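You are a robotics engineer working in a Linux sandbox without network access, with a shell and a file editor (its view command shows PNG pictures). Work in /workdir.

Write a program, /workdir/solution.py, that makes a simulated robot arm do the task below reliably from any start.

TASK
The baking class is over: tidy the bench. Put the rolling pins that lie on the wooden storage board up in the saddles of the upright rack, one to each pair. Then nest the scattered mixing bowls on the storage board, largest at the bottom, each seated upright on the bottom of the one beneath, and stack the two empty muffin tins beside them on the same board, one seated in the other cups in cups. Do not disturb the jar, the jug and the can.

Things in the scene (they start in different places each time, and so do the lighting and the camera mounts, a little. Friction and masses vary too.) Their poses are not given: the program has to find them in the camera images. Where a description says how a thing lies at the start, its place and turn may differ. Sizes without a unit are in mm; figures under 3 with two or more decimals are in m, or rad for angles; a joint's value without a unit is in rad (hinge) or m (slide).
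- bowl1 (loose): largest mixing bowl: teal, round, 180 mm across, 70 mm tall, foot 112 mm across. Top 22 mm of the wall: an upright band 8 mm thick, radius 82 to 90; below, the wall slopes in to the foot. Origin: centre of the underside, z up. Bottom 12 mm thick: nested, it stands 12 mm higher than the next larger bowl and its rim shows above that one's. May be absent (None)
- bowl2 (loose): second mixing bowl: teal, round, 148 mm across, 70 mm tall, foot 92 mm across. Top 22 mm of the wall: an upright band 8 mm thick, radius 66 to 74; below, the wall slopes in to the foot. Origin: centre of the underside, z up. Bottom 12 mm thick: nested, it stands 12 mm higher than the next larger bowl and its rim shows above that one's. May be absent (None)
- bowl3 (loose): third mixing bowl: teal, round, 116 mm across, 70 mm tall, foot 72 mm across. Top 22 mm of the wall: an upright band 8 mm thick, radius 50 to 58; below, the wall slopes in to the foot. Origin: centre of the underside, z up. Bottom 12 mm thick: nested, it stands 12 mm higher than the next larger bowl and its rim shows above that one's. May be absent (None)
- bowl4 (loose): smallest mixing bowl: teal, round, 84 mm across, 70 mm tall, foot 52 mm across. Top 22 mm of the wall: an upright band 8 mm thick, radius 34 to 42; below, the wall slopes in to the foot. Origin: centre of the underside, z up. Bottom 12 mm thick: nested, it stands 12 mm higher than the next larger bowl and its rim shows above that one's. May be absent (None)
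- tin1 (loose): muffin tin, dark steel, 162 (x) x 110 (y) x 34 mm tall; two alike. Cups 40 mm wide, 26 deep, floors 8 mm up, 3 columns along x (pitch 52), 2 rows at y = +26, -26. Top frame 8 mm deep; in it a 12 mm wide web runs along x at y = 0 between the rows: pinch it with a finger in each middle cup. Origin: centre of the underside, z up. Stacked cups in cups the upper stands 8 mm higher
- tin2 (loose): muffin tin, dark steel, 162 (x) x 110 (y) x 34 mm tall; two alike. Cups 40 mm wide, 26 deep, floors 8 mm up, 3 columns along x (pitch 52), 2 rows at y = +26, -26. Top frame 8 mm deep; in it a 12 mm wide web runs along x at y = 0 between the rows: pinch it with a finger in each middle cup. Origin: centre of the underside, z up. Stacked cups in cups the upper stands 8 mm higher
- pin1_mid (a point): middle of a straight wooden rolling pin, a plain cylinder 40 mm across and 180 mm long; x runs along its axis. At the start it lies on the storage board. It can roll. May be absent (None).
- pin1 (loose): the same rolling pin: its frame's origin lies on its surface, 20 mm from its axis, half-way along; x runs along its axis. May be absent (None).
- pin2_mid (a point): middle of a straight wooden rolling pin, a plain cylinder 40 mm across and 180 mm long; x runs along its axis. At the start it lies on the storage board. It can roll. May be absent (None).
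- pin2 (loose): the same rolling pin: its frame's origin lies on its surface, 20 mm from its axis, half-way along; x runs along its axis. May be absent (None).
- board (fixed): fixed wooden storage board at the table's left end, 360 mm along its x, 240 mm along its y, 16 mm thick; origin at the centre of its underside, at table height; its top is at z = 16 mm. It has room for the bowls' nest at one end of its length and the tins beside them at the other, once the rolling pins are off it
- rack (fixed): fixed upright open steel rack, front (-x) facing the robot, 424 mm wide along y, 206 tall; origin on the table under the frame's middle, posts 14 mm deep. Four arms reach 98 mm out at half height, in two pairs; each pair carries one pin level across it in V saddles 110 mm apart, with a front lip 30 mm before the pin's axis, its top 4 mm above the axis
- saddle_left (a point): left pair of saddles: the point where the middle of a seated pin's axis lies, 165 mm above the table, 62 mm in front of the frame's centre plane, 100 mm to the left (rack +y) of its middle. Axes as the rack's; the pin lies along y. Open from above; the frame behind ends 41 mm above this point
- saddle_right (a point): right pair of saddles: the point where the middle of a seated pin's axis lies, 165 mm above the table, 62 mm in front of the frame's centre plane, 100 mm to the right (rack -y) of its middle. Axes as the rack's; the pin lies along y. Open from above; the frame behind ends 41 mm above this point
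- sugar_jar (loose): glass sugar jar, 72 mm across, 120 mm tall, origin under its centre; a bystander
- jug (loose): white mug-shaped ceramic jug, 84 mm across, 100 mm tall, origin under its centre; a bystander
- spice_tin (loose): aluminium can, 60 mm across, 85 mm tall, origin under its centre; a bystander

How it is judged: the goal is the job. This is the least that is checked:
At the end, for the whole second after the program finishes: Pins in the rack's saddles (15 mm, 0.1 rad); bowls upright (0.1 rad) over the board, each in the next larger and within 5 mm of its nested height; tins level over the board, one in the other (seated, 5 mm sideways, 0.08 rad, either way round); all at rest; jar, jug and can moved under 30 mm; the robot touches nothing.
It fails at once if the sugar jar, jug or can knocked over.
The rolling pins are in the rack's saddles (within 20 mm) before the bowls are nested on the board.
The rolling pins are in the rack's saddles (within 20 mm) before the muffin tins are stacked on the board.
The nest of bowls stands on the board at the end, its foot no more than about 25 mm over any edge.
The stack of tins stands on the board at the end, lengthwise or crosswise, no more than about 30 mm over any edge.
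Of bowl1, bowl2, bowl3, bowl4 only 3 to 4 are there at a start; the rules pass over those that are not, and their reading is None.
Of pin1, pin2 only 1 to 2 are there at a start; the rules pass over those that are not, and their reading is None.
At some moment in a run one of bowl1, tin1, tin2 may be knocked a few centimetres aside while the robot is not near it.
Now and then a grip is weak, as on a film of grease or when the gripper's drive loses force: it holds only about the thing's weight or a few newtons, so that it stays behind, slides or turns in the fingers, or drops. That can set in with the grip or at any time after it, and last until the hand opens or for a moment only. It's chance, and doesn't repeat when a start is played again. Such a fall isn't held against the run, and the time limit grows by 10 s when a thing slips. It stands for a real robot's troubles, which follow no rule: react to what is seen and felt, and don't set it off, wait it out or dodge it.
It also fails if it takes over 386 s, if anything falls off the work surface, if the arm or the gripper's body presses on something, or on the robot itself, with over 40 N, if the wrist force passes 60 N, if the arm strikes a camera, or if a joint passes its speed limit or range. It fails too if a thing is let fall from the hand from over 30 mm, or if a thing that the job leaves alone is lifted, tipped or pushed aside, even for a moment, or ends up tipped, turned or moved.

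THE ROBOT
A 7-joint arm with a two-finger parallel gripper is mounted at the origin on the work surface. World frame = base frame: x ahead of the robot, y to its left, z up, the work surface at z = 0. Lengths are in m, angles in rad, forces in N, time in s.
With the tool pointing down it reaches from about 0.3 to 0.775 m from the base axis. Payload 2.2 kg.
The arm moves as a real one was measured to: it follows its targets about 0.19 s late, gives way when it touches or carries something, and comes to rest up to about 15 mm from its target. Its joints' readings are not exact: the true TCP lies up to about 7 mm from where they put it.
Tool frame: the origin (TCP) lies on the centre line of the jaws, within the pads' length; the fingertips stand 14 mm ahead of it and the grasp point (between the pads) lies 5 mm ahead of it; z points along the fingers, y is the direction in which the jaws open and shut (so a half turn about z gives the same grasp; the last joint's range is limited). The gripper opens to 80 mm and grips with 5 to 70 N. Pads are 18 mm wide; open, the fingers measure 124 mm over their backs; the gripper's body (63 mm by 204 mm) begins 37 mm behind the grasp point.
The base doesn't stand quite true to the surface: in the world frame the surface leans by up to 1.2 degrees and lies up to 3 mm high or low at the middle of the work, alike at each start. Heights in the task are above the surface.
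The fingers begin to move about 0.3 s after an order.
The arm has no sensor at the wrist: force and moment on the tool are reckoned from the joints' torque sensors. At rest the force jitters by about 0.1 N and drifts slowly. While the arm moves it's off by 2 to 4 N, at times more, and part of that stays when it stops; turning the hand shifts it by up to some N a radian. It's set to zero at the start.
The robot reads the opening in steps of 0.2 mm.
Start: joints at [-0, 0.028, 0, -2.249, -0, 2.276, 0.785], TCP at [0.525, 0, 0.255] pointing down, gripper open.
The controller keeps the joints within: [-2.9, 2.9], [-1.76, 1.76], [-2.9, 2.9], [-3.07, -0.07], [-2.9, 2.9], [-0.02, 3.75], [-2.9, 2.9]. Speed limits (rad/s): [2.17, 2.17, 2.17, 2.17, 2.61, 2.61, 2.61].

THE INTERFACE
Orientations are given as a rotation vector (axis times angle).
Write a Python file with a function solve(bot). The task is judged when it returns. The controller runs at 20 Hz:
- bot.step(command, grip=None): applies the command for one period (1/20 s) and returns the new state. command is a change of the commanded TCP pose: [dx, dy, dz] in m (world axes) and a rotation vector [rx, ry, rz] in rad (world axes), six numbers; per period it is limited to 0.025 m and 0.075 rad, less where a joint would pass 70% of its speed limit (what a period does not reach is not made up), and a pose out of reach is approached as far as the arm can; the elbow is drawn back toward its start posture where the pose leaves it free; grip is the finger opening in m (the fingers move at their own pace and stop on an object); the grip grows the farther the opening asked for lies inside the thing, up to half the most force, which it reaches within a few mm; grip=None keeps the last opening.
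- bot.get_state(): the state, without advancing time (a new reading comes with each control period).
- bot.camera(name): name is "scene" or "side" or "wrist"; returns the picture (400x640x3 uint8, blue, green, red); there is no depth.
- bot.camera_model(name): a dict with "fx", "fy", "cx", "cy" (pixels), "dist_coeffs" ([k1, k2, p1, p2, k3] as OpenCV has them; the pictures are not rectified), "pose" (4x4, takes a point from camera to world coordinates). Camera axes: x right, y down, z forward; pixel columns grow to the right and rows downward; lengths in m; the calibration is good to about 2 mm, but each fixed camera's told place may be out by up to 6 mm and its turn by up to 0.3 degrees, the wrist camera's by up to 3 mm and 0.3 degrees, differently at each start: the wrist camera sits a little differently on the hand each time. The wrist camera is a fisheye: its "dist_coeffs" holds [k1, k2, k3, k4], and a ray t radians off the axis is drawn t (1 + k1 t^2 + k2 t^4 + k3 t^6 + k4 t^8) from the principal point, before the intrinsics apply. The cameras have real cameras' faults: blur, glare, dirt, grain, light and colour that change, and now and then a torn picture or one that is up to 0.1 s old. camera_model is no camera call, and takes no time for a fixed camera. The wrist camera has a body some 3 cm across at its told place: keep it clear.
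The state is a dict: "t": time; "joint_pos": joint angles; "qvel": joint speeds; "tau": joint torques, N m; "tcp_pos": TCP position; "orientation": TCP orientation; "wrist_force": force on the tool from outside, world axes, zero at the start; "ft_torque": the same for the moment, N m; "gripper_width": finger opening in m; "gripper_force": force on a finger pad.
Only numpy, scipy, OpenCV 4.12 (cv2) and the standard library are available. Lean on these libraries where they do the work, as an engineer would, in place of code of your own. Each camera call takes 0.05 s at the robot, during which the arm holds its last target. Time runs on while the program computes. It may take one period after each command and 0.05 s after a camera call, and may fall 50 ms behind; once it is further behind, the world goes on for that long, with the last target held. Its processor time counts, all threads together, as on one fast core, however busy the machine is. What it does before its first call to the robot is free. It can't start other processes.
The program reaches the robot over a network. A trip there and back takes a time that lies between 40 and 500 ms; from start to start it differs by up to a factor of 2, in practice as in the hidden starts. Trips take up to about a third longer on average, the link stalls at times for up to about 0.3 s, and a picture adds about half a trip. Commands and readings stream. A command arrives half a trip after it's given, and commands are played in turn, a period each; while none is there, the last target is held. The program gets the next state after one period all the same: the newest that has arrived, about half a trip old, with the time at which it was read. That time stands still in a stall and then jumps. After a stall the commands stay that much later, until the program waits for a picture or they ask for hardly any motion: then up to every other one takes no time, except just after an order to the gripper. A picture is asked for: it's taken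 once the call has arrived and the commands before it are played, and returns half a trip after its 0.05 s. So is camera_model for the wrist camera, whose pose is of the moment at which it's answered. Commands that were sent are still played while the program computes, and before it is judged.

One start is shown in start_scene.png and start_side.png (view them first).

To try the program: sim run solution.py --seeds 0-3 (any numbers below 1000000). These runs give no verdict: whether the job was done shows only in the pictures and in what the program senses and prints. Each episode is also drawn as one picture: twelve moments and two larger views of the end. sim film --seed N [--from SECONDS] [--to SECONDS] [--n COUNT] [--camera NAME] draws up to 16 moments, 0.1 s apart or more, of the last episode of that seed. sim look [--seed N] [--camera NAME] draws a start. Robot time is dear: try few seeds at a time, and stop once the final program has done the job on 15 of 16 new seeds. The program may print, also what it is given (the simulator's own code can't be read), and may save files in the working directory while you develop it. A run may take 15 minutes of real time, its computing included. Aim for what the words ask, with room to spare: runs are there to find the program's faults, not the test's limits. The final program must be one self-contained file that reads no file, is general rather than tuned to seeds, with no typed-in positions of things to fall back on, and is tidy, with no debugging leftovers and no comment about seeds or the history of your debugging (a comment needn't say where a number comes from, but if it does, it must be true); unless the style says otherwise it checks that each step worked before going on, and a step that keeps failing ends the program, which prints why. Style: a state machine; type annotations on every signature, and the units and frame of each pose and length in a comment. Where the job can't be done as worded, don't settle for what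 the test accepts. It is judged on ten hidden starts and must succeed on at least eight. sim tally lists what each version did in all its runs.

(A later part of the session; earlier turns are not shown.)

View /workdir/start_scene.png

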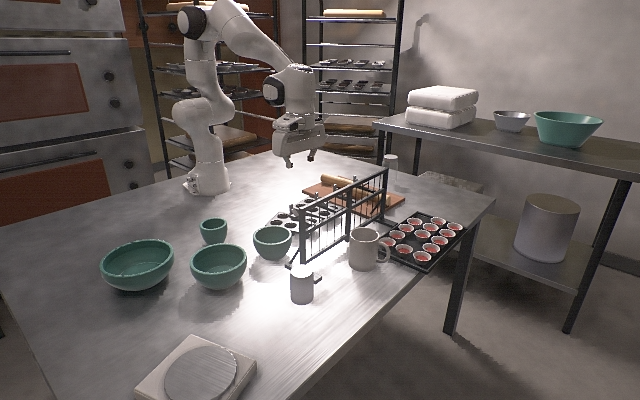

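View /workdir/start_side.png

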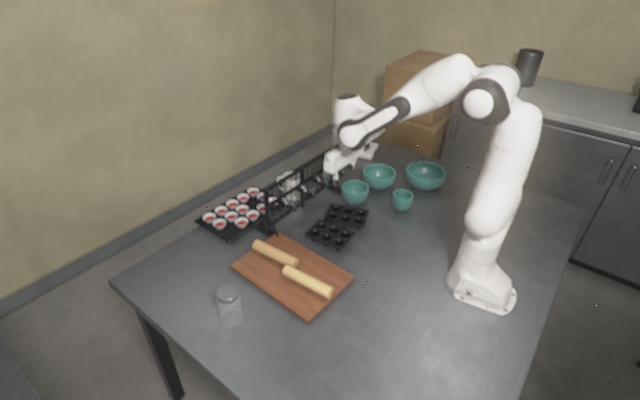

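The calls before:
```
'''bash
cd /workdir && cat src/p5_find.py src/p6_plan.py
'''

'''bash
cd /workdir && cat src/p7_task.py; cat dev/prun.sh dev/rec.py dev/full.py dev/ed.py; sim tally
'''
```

```text
# ---------------------------------------------------------------- finding things

# Doubts for refine(): sideways (m), height (m), tilt (rad), yaw (rad).
LYING = (0.010, 0.001, 0.004, 0.1)
LOOSE = (0.010, 0.010, 0.1, 0.1)
GOOD_FIT = 0.5  # merit from which a fit is believed


def within(pose: Pose, distance: float) -> Array:
    """The cells within a distance (m) of a pose."""
    return np.linalg.norm(CELLS - pose[:2, 3], axis=2) < distance


def in_sight(views: Sequence[View], height: float) -> Array:
    """The cells that some view shows at a height (m)."""
    return np.any([view.from_above(height)[1] for view in views], axis=0)


def tealness(colour: Array) -> Array:
    """How far blue, green, red values lean toward the bowls' teal; grey gives 0."""
    return (colour[..., 1] - colour[..., 2]) / (colour[..., 1] + colour[..., 2] + DARK_LEVEL)


def find_fixture(name: str, views: Sequence[View], shape: Shape, plan: Array, where: Array) -> Pose:
    """Pose of the board or the rack, which face the robot more or less squarely."""
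    starts = search(views, plan, 0.0, np.arange(-0.3, 0.31, 0.02), where, 3, 0.008)
    fits = [refine(views, shape, start, LYING, 7.0) for start in starts]
    best = max(fits, key=lambda fit: fit.merit, default=None)
    if best is None or best.merit < 0.3:
        raise Setback(f"the {name} was not found")
    return flat_pose((*best.pose[:2, 3], 0.0), yaw_of(best.pose))


def yellowness(colour: Array) -> Array:
    """Hue of warm blue, green, red values, from 0 (red) to 1 (yellow); 0 for other colours."""
    blue, green, red = colour.T
    return np.where(red > 1.2 * blue + 2, (green - blue) / np.maximum(red - blue, 1), 0.0)


def has_its_colour(thing: Thing, view: View, scene: Scene) -> bool:
    """Whether the place of a thing has the colour that it should have."""
    if thing.kind is Kind.TIN:
        return True
    if thing.kind is Kind.BOWL:
        inside = view.colours(transform(thing.pose, ring(0.7 * thing.radius, BOWL_HEIGHT)[:, :3]))
        return len(inside) > 20 and np.median(tealness(inside)) > 0.07
    back = view.colours(transform(thing.pose, box_points((-0.08, -0.012, 0.0), (0.08, 0.012, 0.0), 0.008)))
    wood = view.colours(transform(scene.board, box_points((-0.17, -0.11, BOARD_HEIGHT),
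                                                          (0.17, 0.11, BOARD_HEIGHT), 0.02)))
    near_board = scene.board_block.distance(thing.pose[:3, 3]) < 0.02 and len(wood) > 20
    least = np.median(yellowness(wood)) + 0.03 if near_board else 0.2
    return len(back) > 40 and np.mean(yellowness(back) > least) > 0.65


def levelled(thing: Thing, pose: Pose) -> Pose:
    """The pose, without the roll about its axis that a pin does not show."""
    if thing.kind is not Kind.PIN:
        return pose
    return flat_pose(pose[:3, 3], yaw_of(pose)) @ make_pose((0, 0, 0), (0, -np.arcsin(pose[2, 0]), 0))


def facing(pose: Pose, yaw: float) -> Pose:
    """The pose of a thing that is alike either way round, with its x within a quarter turn of yaw (rad)."""
    return pose if abs(wrap(yaw_of(pose) - yaw)) < np.pi / 2 else pose @ flat_pose((0, 0, 0), np.pi)


def candidates(thing: Thing, views: Sequence[View], scene: Scene, where: Array, lifts: Sequence[float],
               doubt: Sequence[float], count: int = 4) -> list[Fit]:
    """Believable fits of a thing lying at one of the lifts (m) in the marked cells, the best first."""
    outline, yaws = thing.plan
    starts = [start for lift in lifts for start in search(views, outline, lift + thing.rest, yaws, where, count)]
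    fits = [refine(views, thing.shape, start, doubt) for start in starts]
    fits = [replace(fit, pose=levelled(thing, fit.pose)) for fit in fits if fit.merit > GOOD_FIT]
    return sorted(fits, key=lambda fit: -fit.merit)


def coincide(a: Thing, b: Thing) -> bool:
    """Whether two things of a kind would lie in one another."""
    core = transform(a.pose, a.body * (0.9, 0.4, 1.0) if a.kind is Kind.PIN else a.body * 0.7)
    return bool(b.block.distance(core).min() < -0.002)


def measure(thing: Thing, view: View, scene: Scene, where: Array, lifts: Sequence[float]) -> Pose | None:
    """Pose of a thing that lies about one of the lifts (m) high in the marked cells, if it is seen."""
    view = view if min(lifts) > 0.1 else view.without(scene.overhangs())
    others = [other for other in scene.all_of(thing.kind) if other is not thing]
    for fit in candidates(thing, [view], scene, where, lifts, LOOSE):
        seen = thing.at(fit.pose)
        mistaken = any(coincide(seen, other) and fit.pose[2, 3] < other.pose[2, 3] + 0.004 for other in others)
        if not mistaken and (spacing(fit.pose, thing.pose) < 0.012 or has_its_colour(seen, view, scene)):
            dbg(None, "measure", thing, fit, view)
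            level = flat_pose((*fit.pose[:2, 3], scene.support(fit.pose) + thing.rest), yaw_of(fit.pose))
            slack = 2.5 if thing.kind is Kind.PIN else 1.0  # a pin's outline tells less of its height
            if abs(level[2, 3] - fit.pose[2, 3]) < 0.004 * slack and tilt_of(fit.pose) < 0.05 * slack:
                return levelled(thing, refine([view], thing.shape, level, LYING, 4.0).pose)
            return fit.pose
    dbg(None, "unseen", thing, None, view)
    return None


def find_all(templates: Sequence[Thing], views: Sequence[View], scene: Scene, where: Array, lift: float,
             most: int) -> list[Thing]:
    """Things that lie at lift (m) in the marked cells, up to most like each template."""
    fits = [(fit, template) for template in templates
            for fit in candidates(template, views, scene, where, [lift], LYING, 5 * most - 2)]
    found: list[Thing] = []
    for fit, template in sorted(fits, key=lambda pair: -pair[0].merit):
        thing = template.at(fit.pose)
        if (sum(other.name == thing.name for other in found) < most
                and not any(coincide(thing, other) for other in found)
                and any(has_its_colour(thing, view, scene) for view in views)):
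            dbg(None, "found", thing, fit, None)
            found.append(thing)
    return found


def find_pins(views: Sequence[View], scene: Scene) -> list[Thing]:
    """The pins that lie on the board."""
    return find_all([Thing("pin", Kind.PIN, np.eye(4))], views, scene, scene.board_block.distance(CELLS) < 0,
                    BOARD_HEIGHT, 2)


def find_bystanders(views: Sequence[View], scene: Scene) -> list[Block]:
    """The jar, jug and can, as far as they stand where the hand may come; all else is known by now."""
    bodies = scene.overhangs() + [transform(thing.pose, thing.body) for thing in scene.things]
    views = [view.without(bodies) for view in views]
    room = np.min([block.distance(CELLS) for block in scene.blocks()], axis=0)
    where = scene.before_rack(CELLS) & (room < 0.15) & (np.linalg.norm(CELLS, axis=2) > REACH[0])
    found = []
    for radius, height in BYSTANDERS.values():
        outline = np.vstack([ring(radius, height), ring(radius, 0.0, count=36)])
        for start in search(views, outline, 0.0, [0.0], where & (room > radius), 4, 0.02):
            fit = refine(views, cylinder_shape(radius, height), start, (0.004, 0.001, 0.002, 0.001), 4.0)
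            found.append((fit.merit, fit.pose))
    # They look too much alike to be told apart for sure, so each counts as the widest and tallest.
    radius, height = np.max(list(BYSTANDERS.values()), axis=0)
    blocks: list[Block] = []
    for merit, pose in sorted(found, key=lambda pair: -pair[0]):
        if all(spacing(pose, other.pose) > 2 * radius for other in blocks):
            dbg(None, "byst", None, None, None, np.r_[pose[:2, 3], merit / 10]) if merit > 0.33 else 0
            if merit > 0.4:
                blocks.append(Block(pose, (0.0, 0.0), radius, height))
    return blocks[:len(BYSTANDERS)]


def read_scene(right: Sequence[View], middle: Sequence[View], left: Sequence[View],
               fixed: Sequence[View]) -> Scene:
    """Finds everything in views from above the bench's thirds, each list with its farthest view last."""
    bars = np.vstack([rectangle((high - low)[:2] / 2, high[2], (high + low)[:2] / 2)
                      for low, high in RACK_BARS if low[2] > 0.1 and high[2] - low[2] < 0.02])
    rack = find_fixture("rack", [middle[-1], right[-1]], rack_shape, bars, in_sight(middle[-1:], 0.206))
    board = find_fixture("board", left, board_shape, board_shape(np.zeros(3)), in_sight(left, 0.2))
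    scene = Scene(board, rack)
    right, middle, left = ([view.without(scene.overhangs()) for view in views] for views in (right, middle, left))
    table = (scene.board_block.distance(CELLS) > 0.03) & scene.before_rack(CELLS)
    tins = [Thing("tin", Kind.TIN, np.eye(4))]
    bowls = [Thing(f"{2000 * radius:.0f} mm bowl", Kind.BOWL, np.eye(4), radius) for radius in BOWL_RADII]
    scene.things = (find_pins(left, scene)
                    + find_all(tins, middle, scene, table & in_sight(middle[:1], TIN_HEIGHT), 0.0, 2)
                    + find_all(bowls, right, scene, table & in_sight(right, 0.0), 0.0, 1))
    scene.bystanders = find_bystanders([right[-1], *left, *fixed], scene)
    return scene


# ---------------------------------------------------------------- grips and places

NEST_X, STACK_X = 0.095, -0.113  # m, board frame, whose x points away from the robot
RACK_LEAN = 0.35  # rad by which the hand leans away from the rack's frame


@dataclass
class Grip:
    """A way to take hold of a thing."""
    tool: Pose
    opening: float  # m, of the fingers on the way in and out
    thickness: float  # m, of what the fingers close on
    depth: float  # m that the fingertips reach below the thing's top
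    handicap: float = 0.0  # cost of choosing it over the best of its kind
    sure: bool = True  # false if it will only do for moving the thing to a better spot


def pin_grips(pin: Thing) -> list[Grip]:
    """Grips across a pin, at or near its middle, upright or rolled about its axis."""
    return [Grip(pin.pose @ make_pose((along, 0, 0), (roll, 0, 0)) @ hand_pose((0, 0, GRASP_POINT), yaw),
                 opening, 2 * PIN_RADIUS, PIN_RADIUS + 0.009, 25 * abs(along) + abs(roll) + 10 * (0.066 - opening))
            for along, roll, yaw, opening in itertools.product(
                (0.0, -0.014, 0.014, -0.028, 0.028), (0.0, -0.3, 0.3), (0.0, np.pi), (0.066, 0.052))]


def bowl_grips(bowl: Thing, depth: float) -> list[Grip]:
    """Grips all round a bowl's rim, the fingertips depth (m) below it and the bowl toward tool y."""
    rim = (0.0, bowl.radius - BOWL_WALL / 2, BOWL_HEIGHT - depth + FINGERTIP)
    return [Grip(bowl.pose @ flat_pose((0, 0, 0), yaw) @ hand_pose(rim, 0.0), 0.030, BOWL_WALL, depth)
            for yaw in np.arange(0, 2 * np.pi, np.pi / 12)]


def tin_grips(tin: Thing) -> list[Grip]:
    """Pinches of the webs between a tin's cups, upright or leaning; only the middle one is sure."""
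    depth, half = 0.014, CUP_PITCH / 2
    webs = ([(x, 0.0, 0.0) for x in (0.0, -CUP_PITCH, CUP_PITCH)]
            + [(x, y, np.pi / 2) for x in (-half, half) for y in (-half, half)])
    return [Grip(tin.pose @ hand_pose((x, y, TIN_HEIGHT - depth + 0.004), yaw + flip, pitch)
                 @ make_pose((0, 0, 0.004 - FINGERTIP)), 0.035, CUP_PITCH - 2 * CUP_RADIUS, depth,
                 4 * abs(pitch) + 2.5 * (x != 0), x == 0)
            for (x, y, yaw), flip, pitch in itertools.product(webs, (0.0, np.pi), (0.0, -0.2, 0.2, -0.35, 0.35))]


def lies_on_its_fellows(thing: Thing, scene: Scene) -> bool:
    """Whether a bowl or tin lies in or on those that are in place."""
    return any(coincide(thing, other) for other in scene.placed(thing.kind)) and thing.kind is not Kind.PIN


def best_grip(thing: Thing, scene: Scene, tool: Pose | None = None) -> tuple[Grip | None, float]:
    """The handiest grip on a thing, for a hand that comes from a tool pose, and its cost."""
    if thing.kind is Kind.BOWL:
        # In a nest only the top BOWL_FLOOR of the wall is free for the outer finger.
        grips = bowl_grips(thing, BOWL_FLOOR - 0.001 if scene.placed(Kind.BOWL) else BOWL_BAND - 0.004)
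    else:
        grips = pin_grips(thing) if thing.kind is Kind.PIN else tin_grips(thing)
    beneath = scene.placed(thing.kind) if lies_on_its_fellows(thing, scene) else []
    blocks = [block for block in scene.blocks(thing, *beneath)
              if block.top > thing.top[2] - 0.012 and block.distance(thing.top) < 0.25]
    points = {opening: hand_points(opening) for opening in {grip.opening for grip in grips}}
    costs = [grip.handicap + awkwardness(grip.tool, points[grip.opening], blocks)
             + 0.15 * abs(wrist_angle(grip.tool) + 0.5) + (0 if tool is None else 0.3 * turn_between(grip.tool, tool))
             for grip in grips]
    return (grips[int(np.argmin(costs))] if np.isfinite(min(costs)) else None), min(costs)


def free_spots(thing: Thing, here: Pose, scene: Scene) -> list[tuple[Pose, float]]:
    """Level poses for a thing on the bare surface near here, each with a cost for distance and lack of room."""
    blocks, spots = scene.blocks(thing), []
    for x, y in itertools.product(np.arange(-0.21, 0.16, 0.03), np.arange(-0.42, 0.31, 0.03)):
        pose = flat_pose((here[0, 3] + x, here[1, 3] + y, thing.rest), yaw_of(here))
        if 0.38 < np.hypot(*pose[:2, 3]) < 0.66 and pose[0, 3] > 0.3 and scene.before_rack(pose[:3, 3]):
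            body = transform(pose, thing.body[::3])
            room = min(block.distance(body).min() for block in blocks)
            if room > 0.012:
                spots.append((pose, 8 * np.hypot(x, y) + 40 * max(0.0, 0.07 - room)))
    return sorted(spots, key=lambda spot: spot[1])[:12]


def homes(thing: Thing, held: Pose, scene: Scene) -> list[tuple[Pose, float]]:
    """Poses in which a thing, held at a pose in the tool frame, belongs, each with a cost of choosing it."""
    below = scene.placed(thing.kind)
    if thing.kind is Kind.PIN:
        saddles = (scene.rack @ make_pose(saddle, (0, -RACK_LEAN, 0)) for saddle in SADDLES)
        free = next(saddle for saddle in saddles if all(spacing(saddle, pin.pose) > 0.1 for pin in below))
        roll = make_pose((0, 0, 0), (-np.arctan2(held[2, 1], -held[2, 2]), 0, 0))
        return [(free @ flat_pose((0, 0, 0), yaw) @ roll, 0.0) for yaw in (np.pi / 2, -np.pi / 2)]
    if thing.kind is Kind.BOWL:
        centre = below[-1].top if below else transform(scene.board, (NEST_X, 0.005, 0.0))
        height = BOARD_HEIGHT + len(below) * BOWL_FLOOR
        return [(flat_pose((*centre[:2], height), yaw), 0.0) for yaw in np.arange(0, 2 * np.pi, np.pi / 12)]
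    if below:
        # With the hand turned as it was for the lower tin, the camera's and the arm's errors cancel.
        seat = flat_pose((*below[0].pose[:2, 3], BOARD_HEIGHT + TIN_STEP), yaw_of(below[0].pose))
        return [(seat, 0.0), (seat @ flat_pose((0, 0, 0), np.pi), 3.0)]
    crosswise = [((STACK_X, y), yaw, 10 * abs(y)) for y in (0.0, -0.028, 0.028) for yaw in (np.pi / 2, -np.pi / 2)]
    lengthwise = [((-0.094, y), yaw, 2.0) for y in (0.0, -0.055, 0.055) for yaw in (0.0, np.pi)]
    return [(scene.board @ flat_pose((*centre, BOARD_HEIGHT), yaw), cost) for centre, yaw, cost in crosswise + lengthwise]


def best_place(thing: Thing, held: Pose, tool: Pose, grip: Grip, scene: Scene, aside: bool) -> Pose:
    """The handiest pose to set a thing down in, at home or else aside; held is its pose in the tool frame."""
    places = free_spots(thing, tool @ held, scene) if aside else homes(thing, held, scene)
    beneath = [] if aside or thing.kind is Kind.PIN else scene.placed(thing.kind)
    blocks = [block for block in scene.blocks(thing, *beneath) if block.top > BOARD_HEIGHT]
    points = HAND if thing.kind is Kind.PIN else hand_points(grip.opening)
    if thing.kind is Kind.TIN:
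        points = np.vstack([points, transform(held, rectangle(TIN_HALF, TIN_HEIGHT)[:, :3])])
    releases = [pose @ np.linalg.inv(held) for pose, _ in places]
    costs = [cost + awkwardness(release, points, blocks) + 0.25 * turn_between(release, tool)
             for (_, cost), release in zip(places, releases)]
    if not np.isfinite(min(costs, default=np.inf)):
        raise Setback(f"there is no room to set the {thing.name} down")
    return places[int(np.argmin(costs))][0]


def fault_of(thing: Thing, scene: Scene) -> str:
    """What is wrong with where a pin, or the top bowl or tin, lies; empty if it is where it belongs."""
    if thing.kind is Kind.PIN:
        local = np.linalg.inv(scene.rack) @ thing.pose
        off = min((local[:3, 3] - saddle for saddle in SADDLES), key=np.linalg.norm)
        seated = np.all(np.abs(off) < (0.007, 0.010, 0.012)) and abs(local[1, 0]) > np.cos(0.08)
        return "" if seated else f"is not seated in the saddles, but {np.round(1000 * off)} mm off"
    below = [other for other in scene.placed(thing.kind) if other is not thing]
    high = thing.pose[2, 3] - BOARD_HEIGHT - len(below) * (BOWL_FLOOR if thing.kind is Kind.BOWL else TIN_STEP)
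    if tilt_of(thing.pose) > 0.06 or abs(high) > 0.004:
        return f"is tilted by {tilt_of(thing.pose):.2f} rad and lies {1000 * high:.0f} mm too high"
    if not below:
        overhang = scene.board_block.distance(transform(thing.pose, thing.body[thing.body[:, 2] == 0])).max()
        return f"stands {1000 * overhang:.0f} mm over the board's edge" if overhang > 0.005 else ""
    off = spacing(thing.pose, below[-1].pose)
    room = below[-1].radius - thing.radius if thing.kind is Kind.BOWL else 0.012
    return f"lies {1000 * off:.0f} mm off the one beneath" if off > room else ""


def viewpoint(thing: Thing, yaw: float, scene: Scene) -> Pose:
    """Tool pose at a yaw (rad) from which the wrist camera sees all of a thing, clear of the rack."""
    distance = 0.22 if thing.kind is Kind.PIN else 0.18
    outward = unit(thing.top * (1, 1, 0))
    radius = np.hypot(*thing.top[:2])
    upright = hand_pose((0, 0, distance), yaw) @ make_pose((0.012, 0, 0))
    least = np.clip((radius - np.clip(radius, 0.36, 0.64)) / distance, -0.4, 0.4)
    for lean in np.arange(least, 0.46, 0.05):
        tool = make_pose(thing.top, lean * np.cross(outward, (0, 0, 1))) @ upright
        x, y, _ = transform(np.linalg.inv(scene.rack) @ tool, (0.086, 0.0, -0.079))  # the camera, rack frame
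        if x < -0.12 or abs(y) > 0.26 or thing.top[2] > 0.14:
            break
    return tool
```

```text
# ---------------------------------------------------------------- the job

class State(Enum):
    SURVEY = auto()  # find everything
    CHOOSE = auto()  # take on the next thing
    LOCATE = auto()  # measure it from close by and choose a grip
    GRASP = auto()  # take hold of it and lift it
    CARRY = auto()  # bring it above its place
    PLACE = auto()  # set it down and let go
    VERIFY = auto()  # see that it is where it belongs
    INSPECT = auto()  # look over the work done so far
    RECOVER = auto()  # empty the hand and back off after a setback
    DONE = auto()
    FAILED = auto()


# Tool poses from which the wrist camera looks over the bench's thirds, in the order of the tour.
OVERVIEWS = (("middle", hand_pose((0.47, 0.02, 0.40), 0.0, 0.15)),
             ("right", hand_pose((0.43, -0.33, 0.43), 0.0, 0.18)),
             ("right", hand_pose((0.50, -0.30, 0.42), 0.0, 0.45)),
             ("middle", hand_pose((0.52, 0.05, 0.42), 0.0, 0.45)),
             ("left", hand_pose((0.45, 0.29, 0.44), 0.0, 0.30)),
             ("left", hand_pose((0.45, 0.42, 0.43), 0.0, 0.42)))
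MOST_SETBACKS = 4  # per thing; one more ends the program
CARRY_HEIGHT = 0.050  # m under a carried thing: a short fall, yet above any tin
CARRY_MARGIN = 0.018  # m between a carried thing and what it passes
KNOCK = 0.045  # m by which a thing may have been pushed since it was last seen


class Tidier:
    """The state machine. Each state's method does its step, checks it and names the next state."""

    scene: Scene
    thing: Thing  # the one being dealt with
    grip: Grip
    target: Pose  # where the thing is to lie

    def __init__(self, bot: Any) -> None:
        self.bot, self.arm = bot, Arm(bot)
        models = {name: bot.camera_model(name) for name in ("wrist", "scene", "side")}
        self.lenses = {name: Lens(model) for name, model in models.items()}
        self.fixed_poses = {name: BASE @ models[name]["pose"] for name in ("scene", "side")}
        state = bot.get_state()
        # The wrist camera's pose in the tool frame.
        self.mount = np.linalg.inv(make_pose(state["tcp_pos"], state["orientation"])) @ models["wrist"]["pose"]
        self.held: Pose | None = None  # the thing's pose in the tool frame, while it is in the hand
        self.aside = False  # whether the thing is only being moved to where it can be gripped anew
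        self.doubted: set[Kind] = {Kind.PIN}  # the work that wants a look before more is built on it
        self.setbacks: Counter[Thing | None] = Counter()
        self.subject: Thing | None = None  # what a setback is counted against

    def run(self) -> None:
        """Steps through the states until the job is done or a step has failed too often."""
        steps = {State.SURVEY: self.survey, State.CHOOSE: self.choose, State.LOCATE: self.locate,
                 State.GRASP: self.grasp, State.CARRY: self.carry, State.PLACE: self.place,
                 State.VERIFY: self.verify, State.INSPECT: self.inspect, State.RECOVER: self.recover}
        state = State.SURVEY
        while state in steps:
            try:
                state = steps[state]()
            except Setback as setback:
                self.arm.watch = None
                self.setbacks[self.subject] += 1
                self.say(f"{state.name} failed: {setback}")
                if self.setbacks[self.subject] > MOST_SETBACKS:
                    state = State.FAILED
                elif state is not State.SURVEY:
                    state = State.RECOVER
        self.say("the bench is tidy" if state is State.DONE else "giving up, as that keeps failing")

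    def say(self, message: str) -> None:
        """Prints a line of the log."""
        print(f"{self.arm.time:5.1f} s  {message}")

    # ---- seeing

    def picture(self) -> Array:
        """A wrist picture, taken once the arm has come to rest."""
        self.arm.rest()
        picture = self.bot.camera("wrist")
        self.arm.read(self.bot.get_state())
        return picture

    def wrist_view(self, picture: Array, tool: Pose) -> View:
        """The view of a wrist picture taken at a tool pose, less what the fingers hide."""
        view = View(picture, self.lenses["wrist"], tool @ self.mount)
        return view.without(transform(tool, finger) for finger in finger_points(self.arm.width, 0.002))

    def look(self) -> View:
        """What the wrist camera sees now."""
        return self.wrist_view(self.picture(), self.arm.pose)

    def examine(self, thing: Thing, yaw: float) -> bool:
        """Goes to measure a thing from close by, the hand at a yaw (rad); tells whether it was there."""
        self.travel(viewpoint(thing, yaw, self.scene))
        lift = thing.pose[2, 3] - thing.rest
        for lifts in ([lift], [lift + 0.02, self.scene.support(thing.pose)]):
            pose = measure(thing, self.look(), self.scene, within(thing.pose, 0.09), lifts)
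            if pose is not None:
                thing.pose = facing(pose, yaw)
                return True
        return False

    def hunt(self, thing: Thing) -> None:
        """Looks over the bench, nearest part first, for a thing that is not where it was."""
        for _, tool in sorted(OVERVIEWS, key=lambda entry: spacing(entry[1], thing.pose)):
            self.travel(tool)
            view = self.look()
            where = in_sight([view], 0.03) & self.scene.before_rack(CELLS)
            pose = measure(thing, view, self.scene, where, (0.005, 0.030))
            if pose is not None:
                thing.pose = pose
                return
        raise Setback(f"the {thing.name} is nowhere to be seen lying so that it can be gripped")

    def check_hold(self) -> View:
        """Measures how the thing sits in the hand, and checks that it has neither slid nor turned."""
        thing, view = self.thing, self.look()
        pivot = transform(np.linalg.inv(self.held), (0, 0, GRASP_POINT))
        fits: list[Fit] = []
        for slide, droop, swing in ((0, 0, 0), (0.006, 0, 0), (0, 0.15, 0), (0, 0.3, 0), (0, 0, 0.2), (0, 0, -0.2)):
            start = self.arm.pose @ make_pose((0, 0, slide), (droop, swing, 0)) @ self.held
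            fits.append(refine([view], thing.shape, start, (0.002, 0.003, 0.05, 0.03), 16.0, pivot))
            if fits[0].quality > 0.5:
                break
        fit = max(fits, key=lambda fit: fit.quality + 0.15 * (fit is fits[0]))
        held = np.linalg.inv(self.arm.pose) @ fit.pose
        change = difference(held @ make_pose(pivot), self.held @ make_pose(pivot))
        dbg(self, "hold", thing, fit, view, change)
        slid, turn = np.linalg.norm(change[:3]), np.linalg.norm(change[4 if thing.kind is Kind.PIN else 3:5])
        shifted_much = slid > (0.005 if thing.kind is Kind.BOWL else 0.008) or turn > 0.12
        if fit.quality > 0.35 and thing.kind is not Kind.PIN and (shifted_much or thing.kind is Kind.TIN):
            self.held = held
            if shifted_much and not self.aside:
                raise Setback(f"the {thing.name} slid {1000 * slid:.0f} mm and turned {turn:.2f} rad in the hand")
        return view

    # ---- moving

    def travel(self, goal: Pose) -> None:
        """Moves the empty hand to a tool pose, over whatever is in the way."""
        start = self.arm.goal
        if size_of(difference(goal, start)) > 0.002:
            floor = min(start[2, 3], goal[2, 3])
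            stops = route(start, goal, hand_points(self.arm.opening), self.scene.blocks(), floor, 0.025)
            self.arm.move(*stops, goal, speed=0.28)

    def watch_grip(self, width: float) -> None:
        """Raises a Setback if the fingers no longer hold the thing at width (m)."""
        if abs(self.arm.width - width) > 0.003:
            raise Setback(f"the {self.thing.name} slipped in the fingers")

    def let_go(self) -> None:
        """Opens the fingers and draws them back out of the thing."""
        arm, thing = self.arm, self.thing
        arm.watch, self.held = None, None
        arm.set_fingers(self.grip.opening if thing.kind is Kind.TIN else self.grip.thickness + 0.015)
        arm.move(arm.goal @ make_pose((0, 0, -self.grip.depth - 0.025)), speed=0.08, rounding=0.3)
        arm.opening = FULL_OPEN

    # ---- the states

    def survey(self) -> State:
        """Looks over the bench, finds the camera's true place on the hand by the fingers, then the things."""
        shots, fixed = [], []
        for part, tool in OVERVIEWS:
            self.arm.move(shifted(tool, np.array([-0.01, 0.01, 0.01]) * self.setbacks[None]))
            shots.append((part, self.picture(), self.arm.pose))
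            if part == "right" and not fixed:
                fixed = [View(self.bot.camera(name), self.lenses[name], pose)
                         for name, pose in self.fixed_poses.items()]
        fingers = refine([View(picture, self.lenses["wrist"], self.mount) for _, picture, _ in shots],
                         finger_shape, np.eye(4), (0.003, 0.003, 1e-5, 0.002), 16.0)
        dbg(self, "fingers", None, fingers, None)
        if fingers.quality > 0.35:
            self.mount = np.linalg.inv(fingers.pose) @ self.mount
        views = {name: [self.wrist_view(picture, tool) for part, picture, tool in shots if part == name]
                 for name in ("right", "middle", "left")}
        self.scene = read_scene(**views, fixed=fixed)
        pins, bowls, tins = (len(self.scene.all_of(kind)) for kind in Kind)
        found = f"pins: {pins}, bowls: {bowls}, tins: {tins}"
        if pins < 1 or bowls < 3 or tins < 2:
            raise Setback(f"too few things were found ({found})")
        self.say(f"found {found}")
        return State.CHOOSE

    def choose(self) -> State:
        """Takes on the next thing: pins, then bowls from the largest, then tins, the handier first."""
        self.subject = None
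        for kind in Kind:
            things = self.scene.all_of(kind)
            waiting = [thing for thing in things if not thing.done]
            if kind in self.doubted and len(waiting) < len(things) and (kind is not Kind.PIN or not waiting):
                return State.INSPECT
            if kind is not Kind.BOWL and len(waiting) > 1:
                waiting.sort(key=lambda thing: (-round(thing.pose[2, 3] / 0.04), best_grip(thing, self.scene)[1]))
            if waiting:
                self.thing = self.subject = waiting[0]
                return State.LOCATE
        self.doubted = set(Kind)
        return State.INSPECT

    def locate(self) -> State:
        """Measures the thing with the hand turned as it will grip, until it lies where it was expected."""
        thing = self.thing
        for _ in range(4):
            before, (grip, _) = thing.pose, best_grip(thing, self.scene)
            if not self.examine(thing, yaw_of(grip.tool) if grip else 0.0):
                self.hunt(thing)
            elif spacing(thing.pose, before) < 0.025:
                grip, cost = best_grip(thing, self.scene, self.arm.goal)
                if grip is None:
                    raise Setback(f"there is no room to grip the {thing.name}")
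                dbg(self, "grip", thing, None, None, np.r_[to_coordinates(grip.tool), cost / 1000])
                self.grip, self.aside = grip, not grip.sure or lies_on_its_fellows(thing, self.scene)
                return State.GRASP
        raise Setback(f"the {thing.name} could not be measured")

    def grasp(self) -> State:
        """Goes down into the grip, closes, lifts a little and checks the hold."""
        arm, thing, grip = self.arm, self.thing, self.grip
        arm.opening = grip.opening
        self.travel(shifted(grip.tool, (0, 0, grip.depth + 0.012)))
        arm.settle(0.003 if thing.kind is Kind.PIN else 0.002)
        if arm.lower(grip.tool[2, 3], 0.03) and arm.pose[2, 3] > grip.tool[2, 3] + 0.003:
            raise Setback(f"the fingers met something above the {thing.name}")
        arm.settle(0.002 if thing.kind is Kind.PIN else 0.0015)
        arm.set_fingers(0.0)
        dbg(self, "closed", thing, None, None, np.r_[arm.width, arm.squeeze / 1000, difference(arm.pose, grip.tool), arm.force / 1000])
        if abs(arm.width - grip.thickness) > 0.005:
            raise Setback(f"the fingers closed to {1000 * arm.width:.0f} mm on the {thing.name}")
        if thing.kind is not Kind.BOWL:
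            thing.pose = facing(thing.pose, yaw_of(grip.tool))
        # Closing squares the thing to the jaws and draws it in between them.
        self.held = np.linalg.inv(grip.tool) @ thing.pose
        self.held[[0, 2], 3] += (np.linalg.inv(arm.pose) @ grip.tool)[[0, 2], 3]
        arm.watch = partial(self.watch_grip, arm.width)
        arm.move(shifted(arm.goal, (0, 0, CARRY_MARGIN)), speed=0.06, rounding=0.3)
        self.check_hold()
        return State.CARRY

    def carry(self) -> State:
        """Brings the thing above its place, as low over the bench as what lies between allows."""
        arm, thing, scene = self.arm, self.thing, self.scene
        below = [] if self.aside or thing.kind is Kind.PIN else scene.placed(thing.kind)
        self.target = best_place(thing, self.held, arm.goal, self.grip, scene, self.aside)
        release = self.target @ np.linalg.inv(self.held)
        dbg(self, "place", thing, None, None, np.r_[to_coordinates(release), self.aside / 1000])
        load = transform(self.held, thing.body)
        floor = arm.goal[2, 3] - transform(arm.goal, load)[:, 2].min() + CARRY_HEIGHT
        blocks = scene.blocks(thing) + [replace(other.block, rounding=other.radius + KNOCK) for other in below]
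        stops = route(arm.goal, shifted(release, (0, 0, CARRY_MARGIN)),
                      np.vstack([hand_points(arm.width), load]), blocks, floor, CARRY_MARGIN)
        if stops[0][2, 3] > arm.goal[2, 3] + 0.02:
            arm.move(stops[0], speed=0.15, rounding=0.3)
        arm.move(*stops, speed=0.2)
        view = self.check_hold()
        if below and thing.kind is Kind.BOWL:
            view = view.without([transform(arm.pose, load)])
            fits = candidates(below[0], [view], scene, within(below[0].pose, 0.08), [BOARD_HEIGHT], LYING, 2)
            dbg(self, "nest", below[0], fits[0] if fits else None, view)
            if fits and spacing(fits[0].pose, below[0].pose) > 0.004:
                offset = (fits[0].pose - below[0].pose)[:3, 3] * (1, 1, 0)
                for bowl in below:
                    bowl.pose = shifted(bowl.pose, offset)
                self.say(f"the nest has moved by {1000 * np.linalg.norm(offset):.0f} mm")
                return State.CARRY
        return State.PLACE

    def place(self) -> State:
        """Lines the thing up, lowers it until it stands, lets go and backs off."""
        arm, thing = self.arm, self.thing
        release = self.target @ np.linalg.inv(self.held)
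        stacking = thing.kind is Kind.TIN and bool(self.scene.placed(Kind.TIN)) and not self.aside
        above = TIN_HEIGHT - TIN_STEP + 0.004 if stacking else 0.022 if thing.kind is Kind.PIN else 0.016
        arm.move(shifted(release, (0, 0, above)), speed=0.1, rounding=0.4)
        arm.settle(0.0012 if stacking else 0.002)
        for _ in range(3):  # a thing that hangs a little askew touches early and comes straight when pressed
            touched = arm.lower(release[2, 3] - 0.008, 0.018)
            dbg(self, "down", thing, None, None, np.r_[touched / 1000, difference(arm.pose, release), arm.force / 1000, arm.width])
            if not touched or arm.pose[2, 3] < release[2, 3] + 0.003:
                break
        if arm.pose[2, 3] > release[2, 3] + 0.012 and not self.aside:
            raise Setback(f"the {thing.name} stuck above its place")
        arm.wait(0.2)
        thing.pose = flat_pose((*(arm.pose @ self.held)[:2, 3], self.target[2, 3]), yaw_of(self.target))
        self.let_go()
        return State.CHOOSE if self.aside else State.VERIFY

    def verify(self) -> State:
        """Looks at the thing in its place."""
        thing = self.thing
        if not self.examine(thing, yaw_of(self.arm.goal)):
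            raise Setback(f"the {thing.name} is not seen in its place")
        if fault := fault_of(thing, self.scene):
            raise Setback(f"the {thing.name} {fault}")
        thing.done = True
        self.say(f"the {thing.name} is in place")
        return State.CHOOSE

    def inspect(self) -> State:
        """Measures the doubted work again; whatever is not as it should be is to be done anew."""
        scene = self.scene
        finished = all(thing.done for thing in scene.things) and self.doubted == set(Kind)
        for kind in (Kind.TIN, Kind.BOWL, Kind.PIN):
            things = scene.placed(kind)
            if kind in self.doubted and things:
                (self.inspect_pins if kind is Kind.PIN else self.inspect_pile)(things)
            self.doubted.discard(kind)
        return State.DONE if finished and all(thing.done for thing in scene.things) else State.CHOOSE

    def inspect_pins(self, pins: Sequence[Thing]) -> None:
        """Sees that the pins are still in the rack and, until it is built on, that the board is bare."""
        scene = self.scene
        self.travel(hand_pose(transform(scene.rack, (-0.21, 0.17, 0.42)), 0.0, 0.35))
        view = self.look()
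        for pin in pins:
            if measure(pin, view, scene, within(pin.pose, 0.02), [pin.pose[2, 3] - pin.rest]) is None:
                self.undo(pin, "" if self.examine(pin, yaw_of(pin.pose)) and not fault_of(pin, scene)
                          else "is no longer in its saddles")
        if len(scene.all_of(Kind.PIN)) < len(SADDLES) and not scene.placed(Kind.BOWL):
            scene.things += find_pins([view.without(scene.overhangs())], scene)[:1]

    def inspect_pile(self, pile: Sequence[Thing]) -> None:
        """Measures the nest or the stack again, following it if it has been pushed as a whole."""
        top, before = pile[-1], pile[-1].pose
        if not self.examine(top, yaw_of(before) if top.kind is Kind.TIN else yaw_of(self.arm.goal)):
            self.undo(top, "is not seen in its place")
            return
        if spacing(top.pose, before) > 0.003 and abs(top.pose[2, 3] - before[2, 3]) < 0.004:
            for thing in pile[:-1]:
                thing.pose = flat_pose((*top.pose[:2, 3], thing.pose[2, 3]), yaw_of(top.pose))
        self.undo(top, fault_of(top, self.scene))

    def undo(self, thing: Thing, fault: str) -> None:
        """Puts a thing back on the list of things to do, if it has a fault."""
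        if fault:
            thing.done = False
            self.say(f"the {thing.name} {fault}")

    def recover(self) -> State:
        """Has what the hand still holds set down, or else opens the hand and backs off."""
        arm = self.arm
        arm.wait(0.5)
        if self.held is not None:
            thing, here = self.thing, arm.pose @ self.held
            if arm.width > 0.6 * self.grip.thickness and not self.aside:
                self.aside = True
                self.doubted.add(thing.kind)
                arm.watch = partial(self.watch_grip, arm.width)
                return State.CARRY
            if arm.width > 0.6 * self.grip.thickness:
                arm.lower(FINGERTIP, 0.03)
            thing.pose = flat_pose((*here[:2, 3], self.scene.support(here) + thing.rest), yaw_of(here))
            if self.scene.board_block.distance(here[:3, 3]) < 0.1:
                self.doubted |= {Kind.BOWL, Kind.TIN}
        if arm.opening == 0.0:
            self.let_go()
        else:
            arm.move(arm.goal @ make_pose((0, 0, -0.04)), speed=0.1)
            arm.opening = FULL_OPEN
        return State.CHOOSE


def solve(bot: Any) -> None:
    """Does the job."""
    Tidier(bot).run()
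#!/bin/bash
# prun.sh driver tag seeds : records are named by the start picture's hash, then matched by the log
d=$1; tag=$2
cat src/p*.py dev/rec.py dev/$d.py > dev/_$d.py
sim run dev/_$d.py --seeds $3 > data/$tag.log
python3 - <<P
import re,os
sd=None
for l in open('data/$tag.log'):
    m=re.match(r'seed (\d+):',l)
    if m: sd=m[1]
    m=re.search(r'saved (\S+)',l)
    if m: os.rename(m[1],f'data/r_{sd}.pkl')
P

import pickle as _pk, time as _tm
class Rec:
    def __init__(s,bot): s.bot=bot;s.log=[];s.shots=[];s.models={};s.notes=[];s.arm=None
    def get_state(s): return s.bot.get_state()
    def camera_model(s,n):
        m=s.bot.camera_model(n);s.models[n]=(m,s.bot.get_state());return m
    def camera(s,n):
        im=s.bot.camera(n);s.shots.append(dict(c=n,im=im,s=s.bot.get_state()));return im
    def step(s,c,g=None):
        st=s.bot.step(c,g);s.log.append((None if s.arm is None else (s.arm.goal,s.arm.trim),g,st));return st
    def save(s,extra=None):
        f=f'data/new_{int(_tm.time()*1000)}_{int(s.shots[0]["im"].sum()) if s.shots else 0}.pkl';_pk.dump(dict(log=s.log,shots=s.shots,models=s.models,extra=extra),open(f,'wb'));print('saved',f)
import traceback
NOTES=[]
ME=[]
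def dbg(self,tag,thing,fit,view,extra=None):
    self=ME[0]
    msg=f'   {self.arm.time:.1f} {tag} {thing.name[:6] if thing else ""}'
    if fit is not None:
        p=fit.pose;msg+=f' ({p[0,3]*1e3:.1f},{p[1,3]*1e3:.1f},{p[2,3]*1e3:.1f}) yaw {yaw_of(p):.3f} tilt {tilt_of(p):.3f} q {fit.quality:.2f} s {fit.seen:.2f}'
    if extra is not None: msg+=' ['+' '.join(f'{x*1e3:.1f}' for x in extra)+']'
    print(msg)
    if view is not None: NOTES.append(dict(t=self.arm.time,tag=tag,kind=thing.kind.name,radius=thing.radius,pose=None if fit is None else fit.pose,start=thing.pose,shot=len(self.bot.shots)-1,cam=view.pose,tool=self.arm.pose,usable=np.packbits(view.usable)))
def solve(bot):
    bot=Rec(bot);t=Tidier(bot);bot.arm=t.arm;ME.append(t)
    try: t.run()
    except Exception: print(traceback.format_exc())
    finally: bot.save(dict(notes=NOTES,mount=t.mount,board=t.scene.board if hasattr(t,'scene') else None,rack=t.scene.rack if hasattr(t,'scene') else None))
VERBOSE=False
def sub(f,*pairs):
    s=open(f).read()
    for a,b in pairs:
        assert a in s,(f,a)
        s=s.replace(a,b)
    open(f,'w').write(s)
def between(f,a,b,new):
    s=open(f).read();i=s.index(a);j=s.index(b,i) if b else len(s)
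    open(f,'w').write(s[:i]+new+s[j:])
version 1, dev/survey.py: 2 runs, on seeds 0-1; peak wrist force 1 N, highest fall 0 mm, largest shift of a thing to be left alone 0 mm
version 2, dev/survey2.py: 6 runs, on seeds 0-5; peak wrist force 1 N, highest fall 0 mm, largest shift of a thing to be left alone 0 mm
version 3, dev/_cal.py: 1 runs, on seeds 2; peak wrist force 11 N, highest fall 0 mm, largest shift of a thing to be left alone 0 mm
version 4, dev/_full.py: 1 runs, on seeds 2; peak wrist force 9 N, highest fall 1 mm, largest shift of a thing to be left alone 0 mm
version 5, dev/_idrun.py: 1 runs, on seeds 3; peak wrist force 2 N, highest fall 0 mm, largest shift of a thing to be left alone 0 mm
version 6, dev/_full.py: 2 runs, on seeds 0-1; peak wrist force 11 N, highest fall 2 mm, largest shift of a thing to be left alone 0 mm
version 7, dev/_servo.py: 1 runs, on seeds 4; peak wrist force 2 N, highest fall 0 mm, largest shift of a thing to be left alone 0 mm
version 8, dev/_servo.py: 1 runs, on seeds 4; peak wrist force 2 N, highest fall 0 mm, largest shift of a thing to be left alone 0 mm
The program as it stands hasn't run.
```

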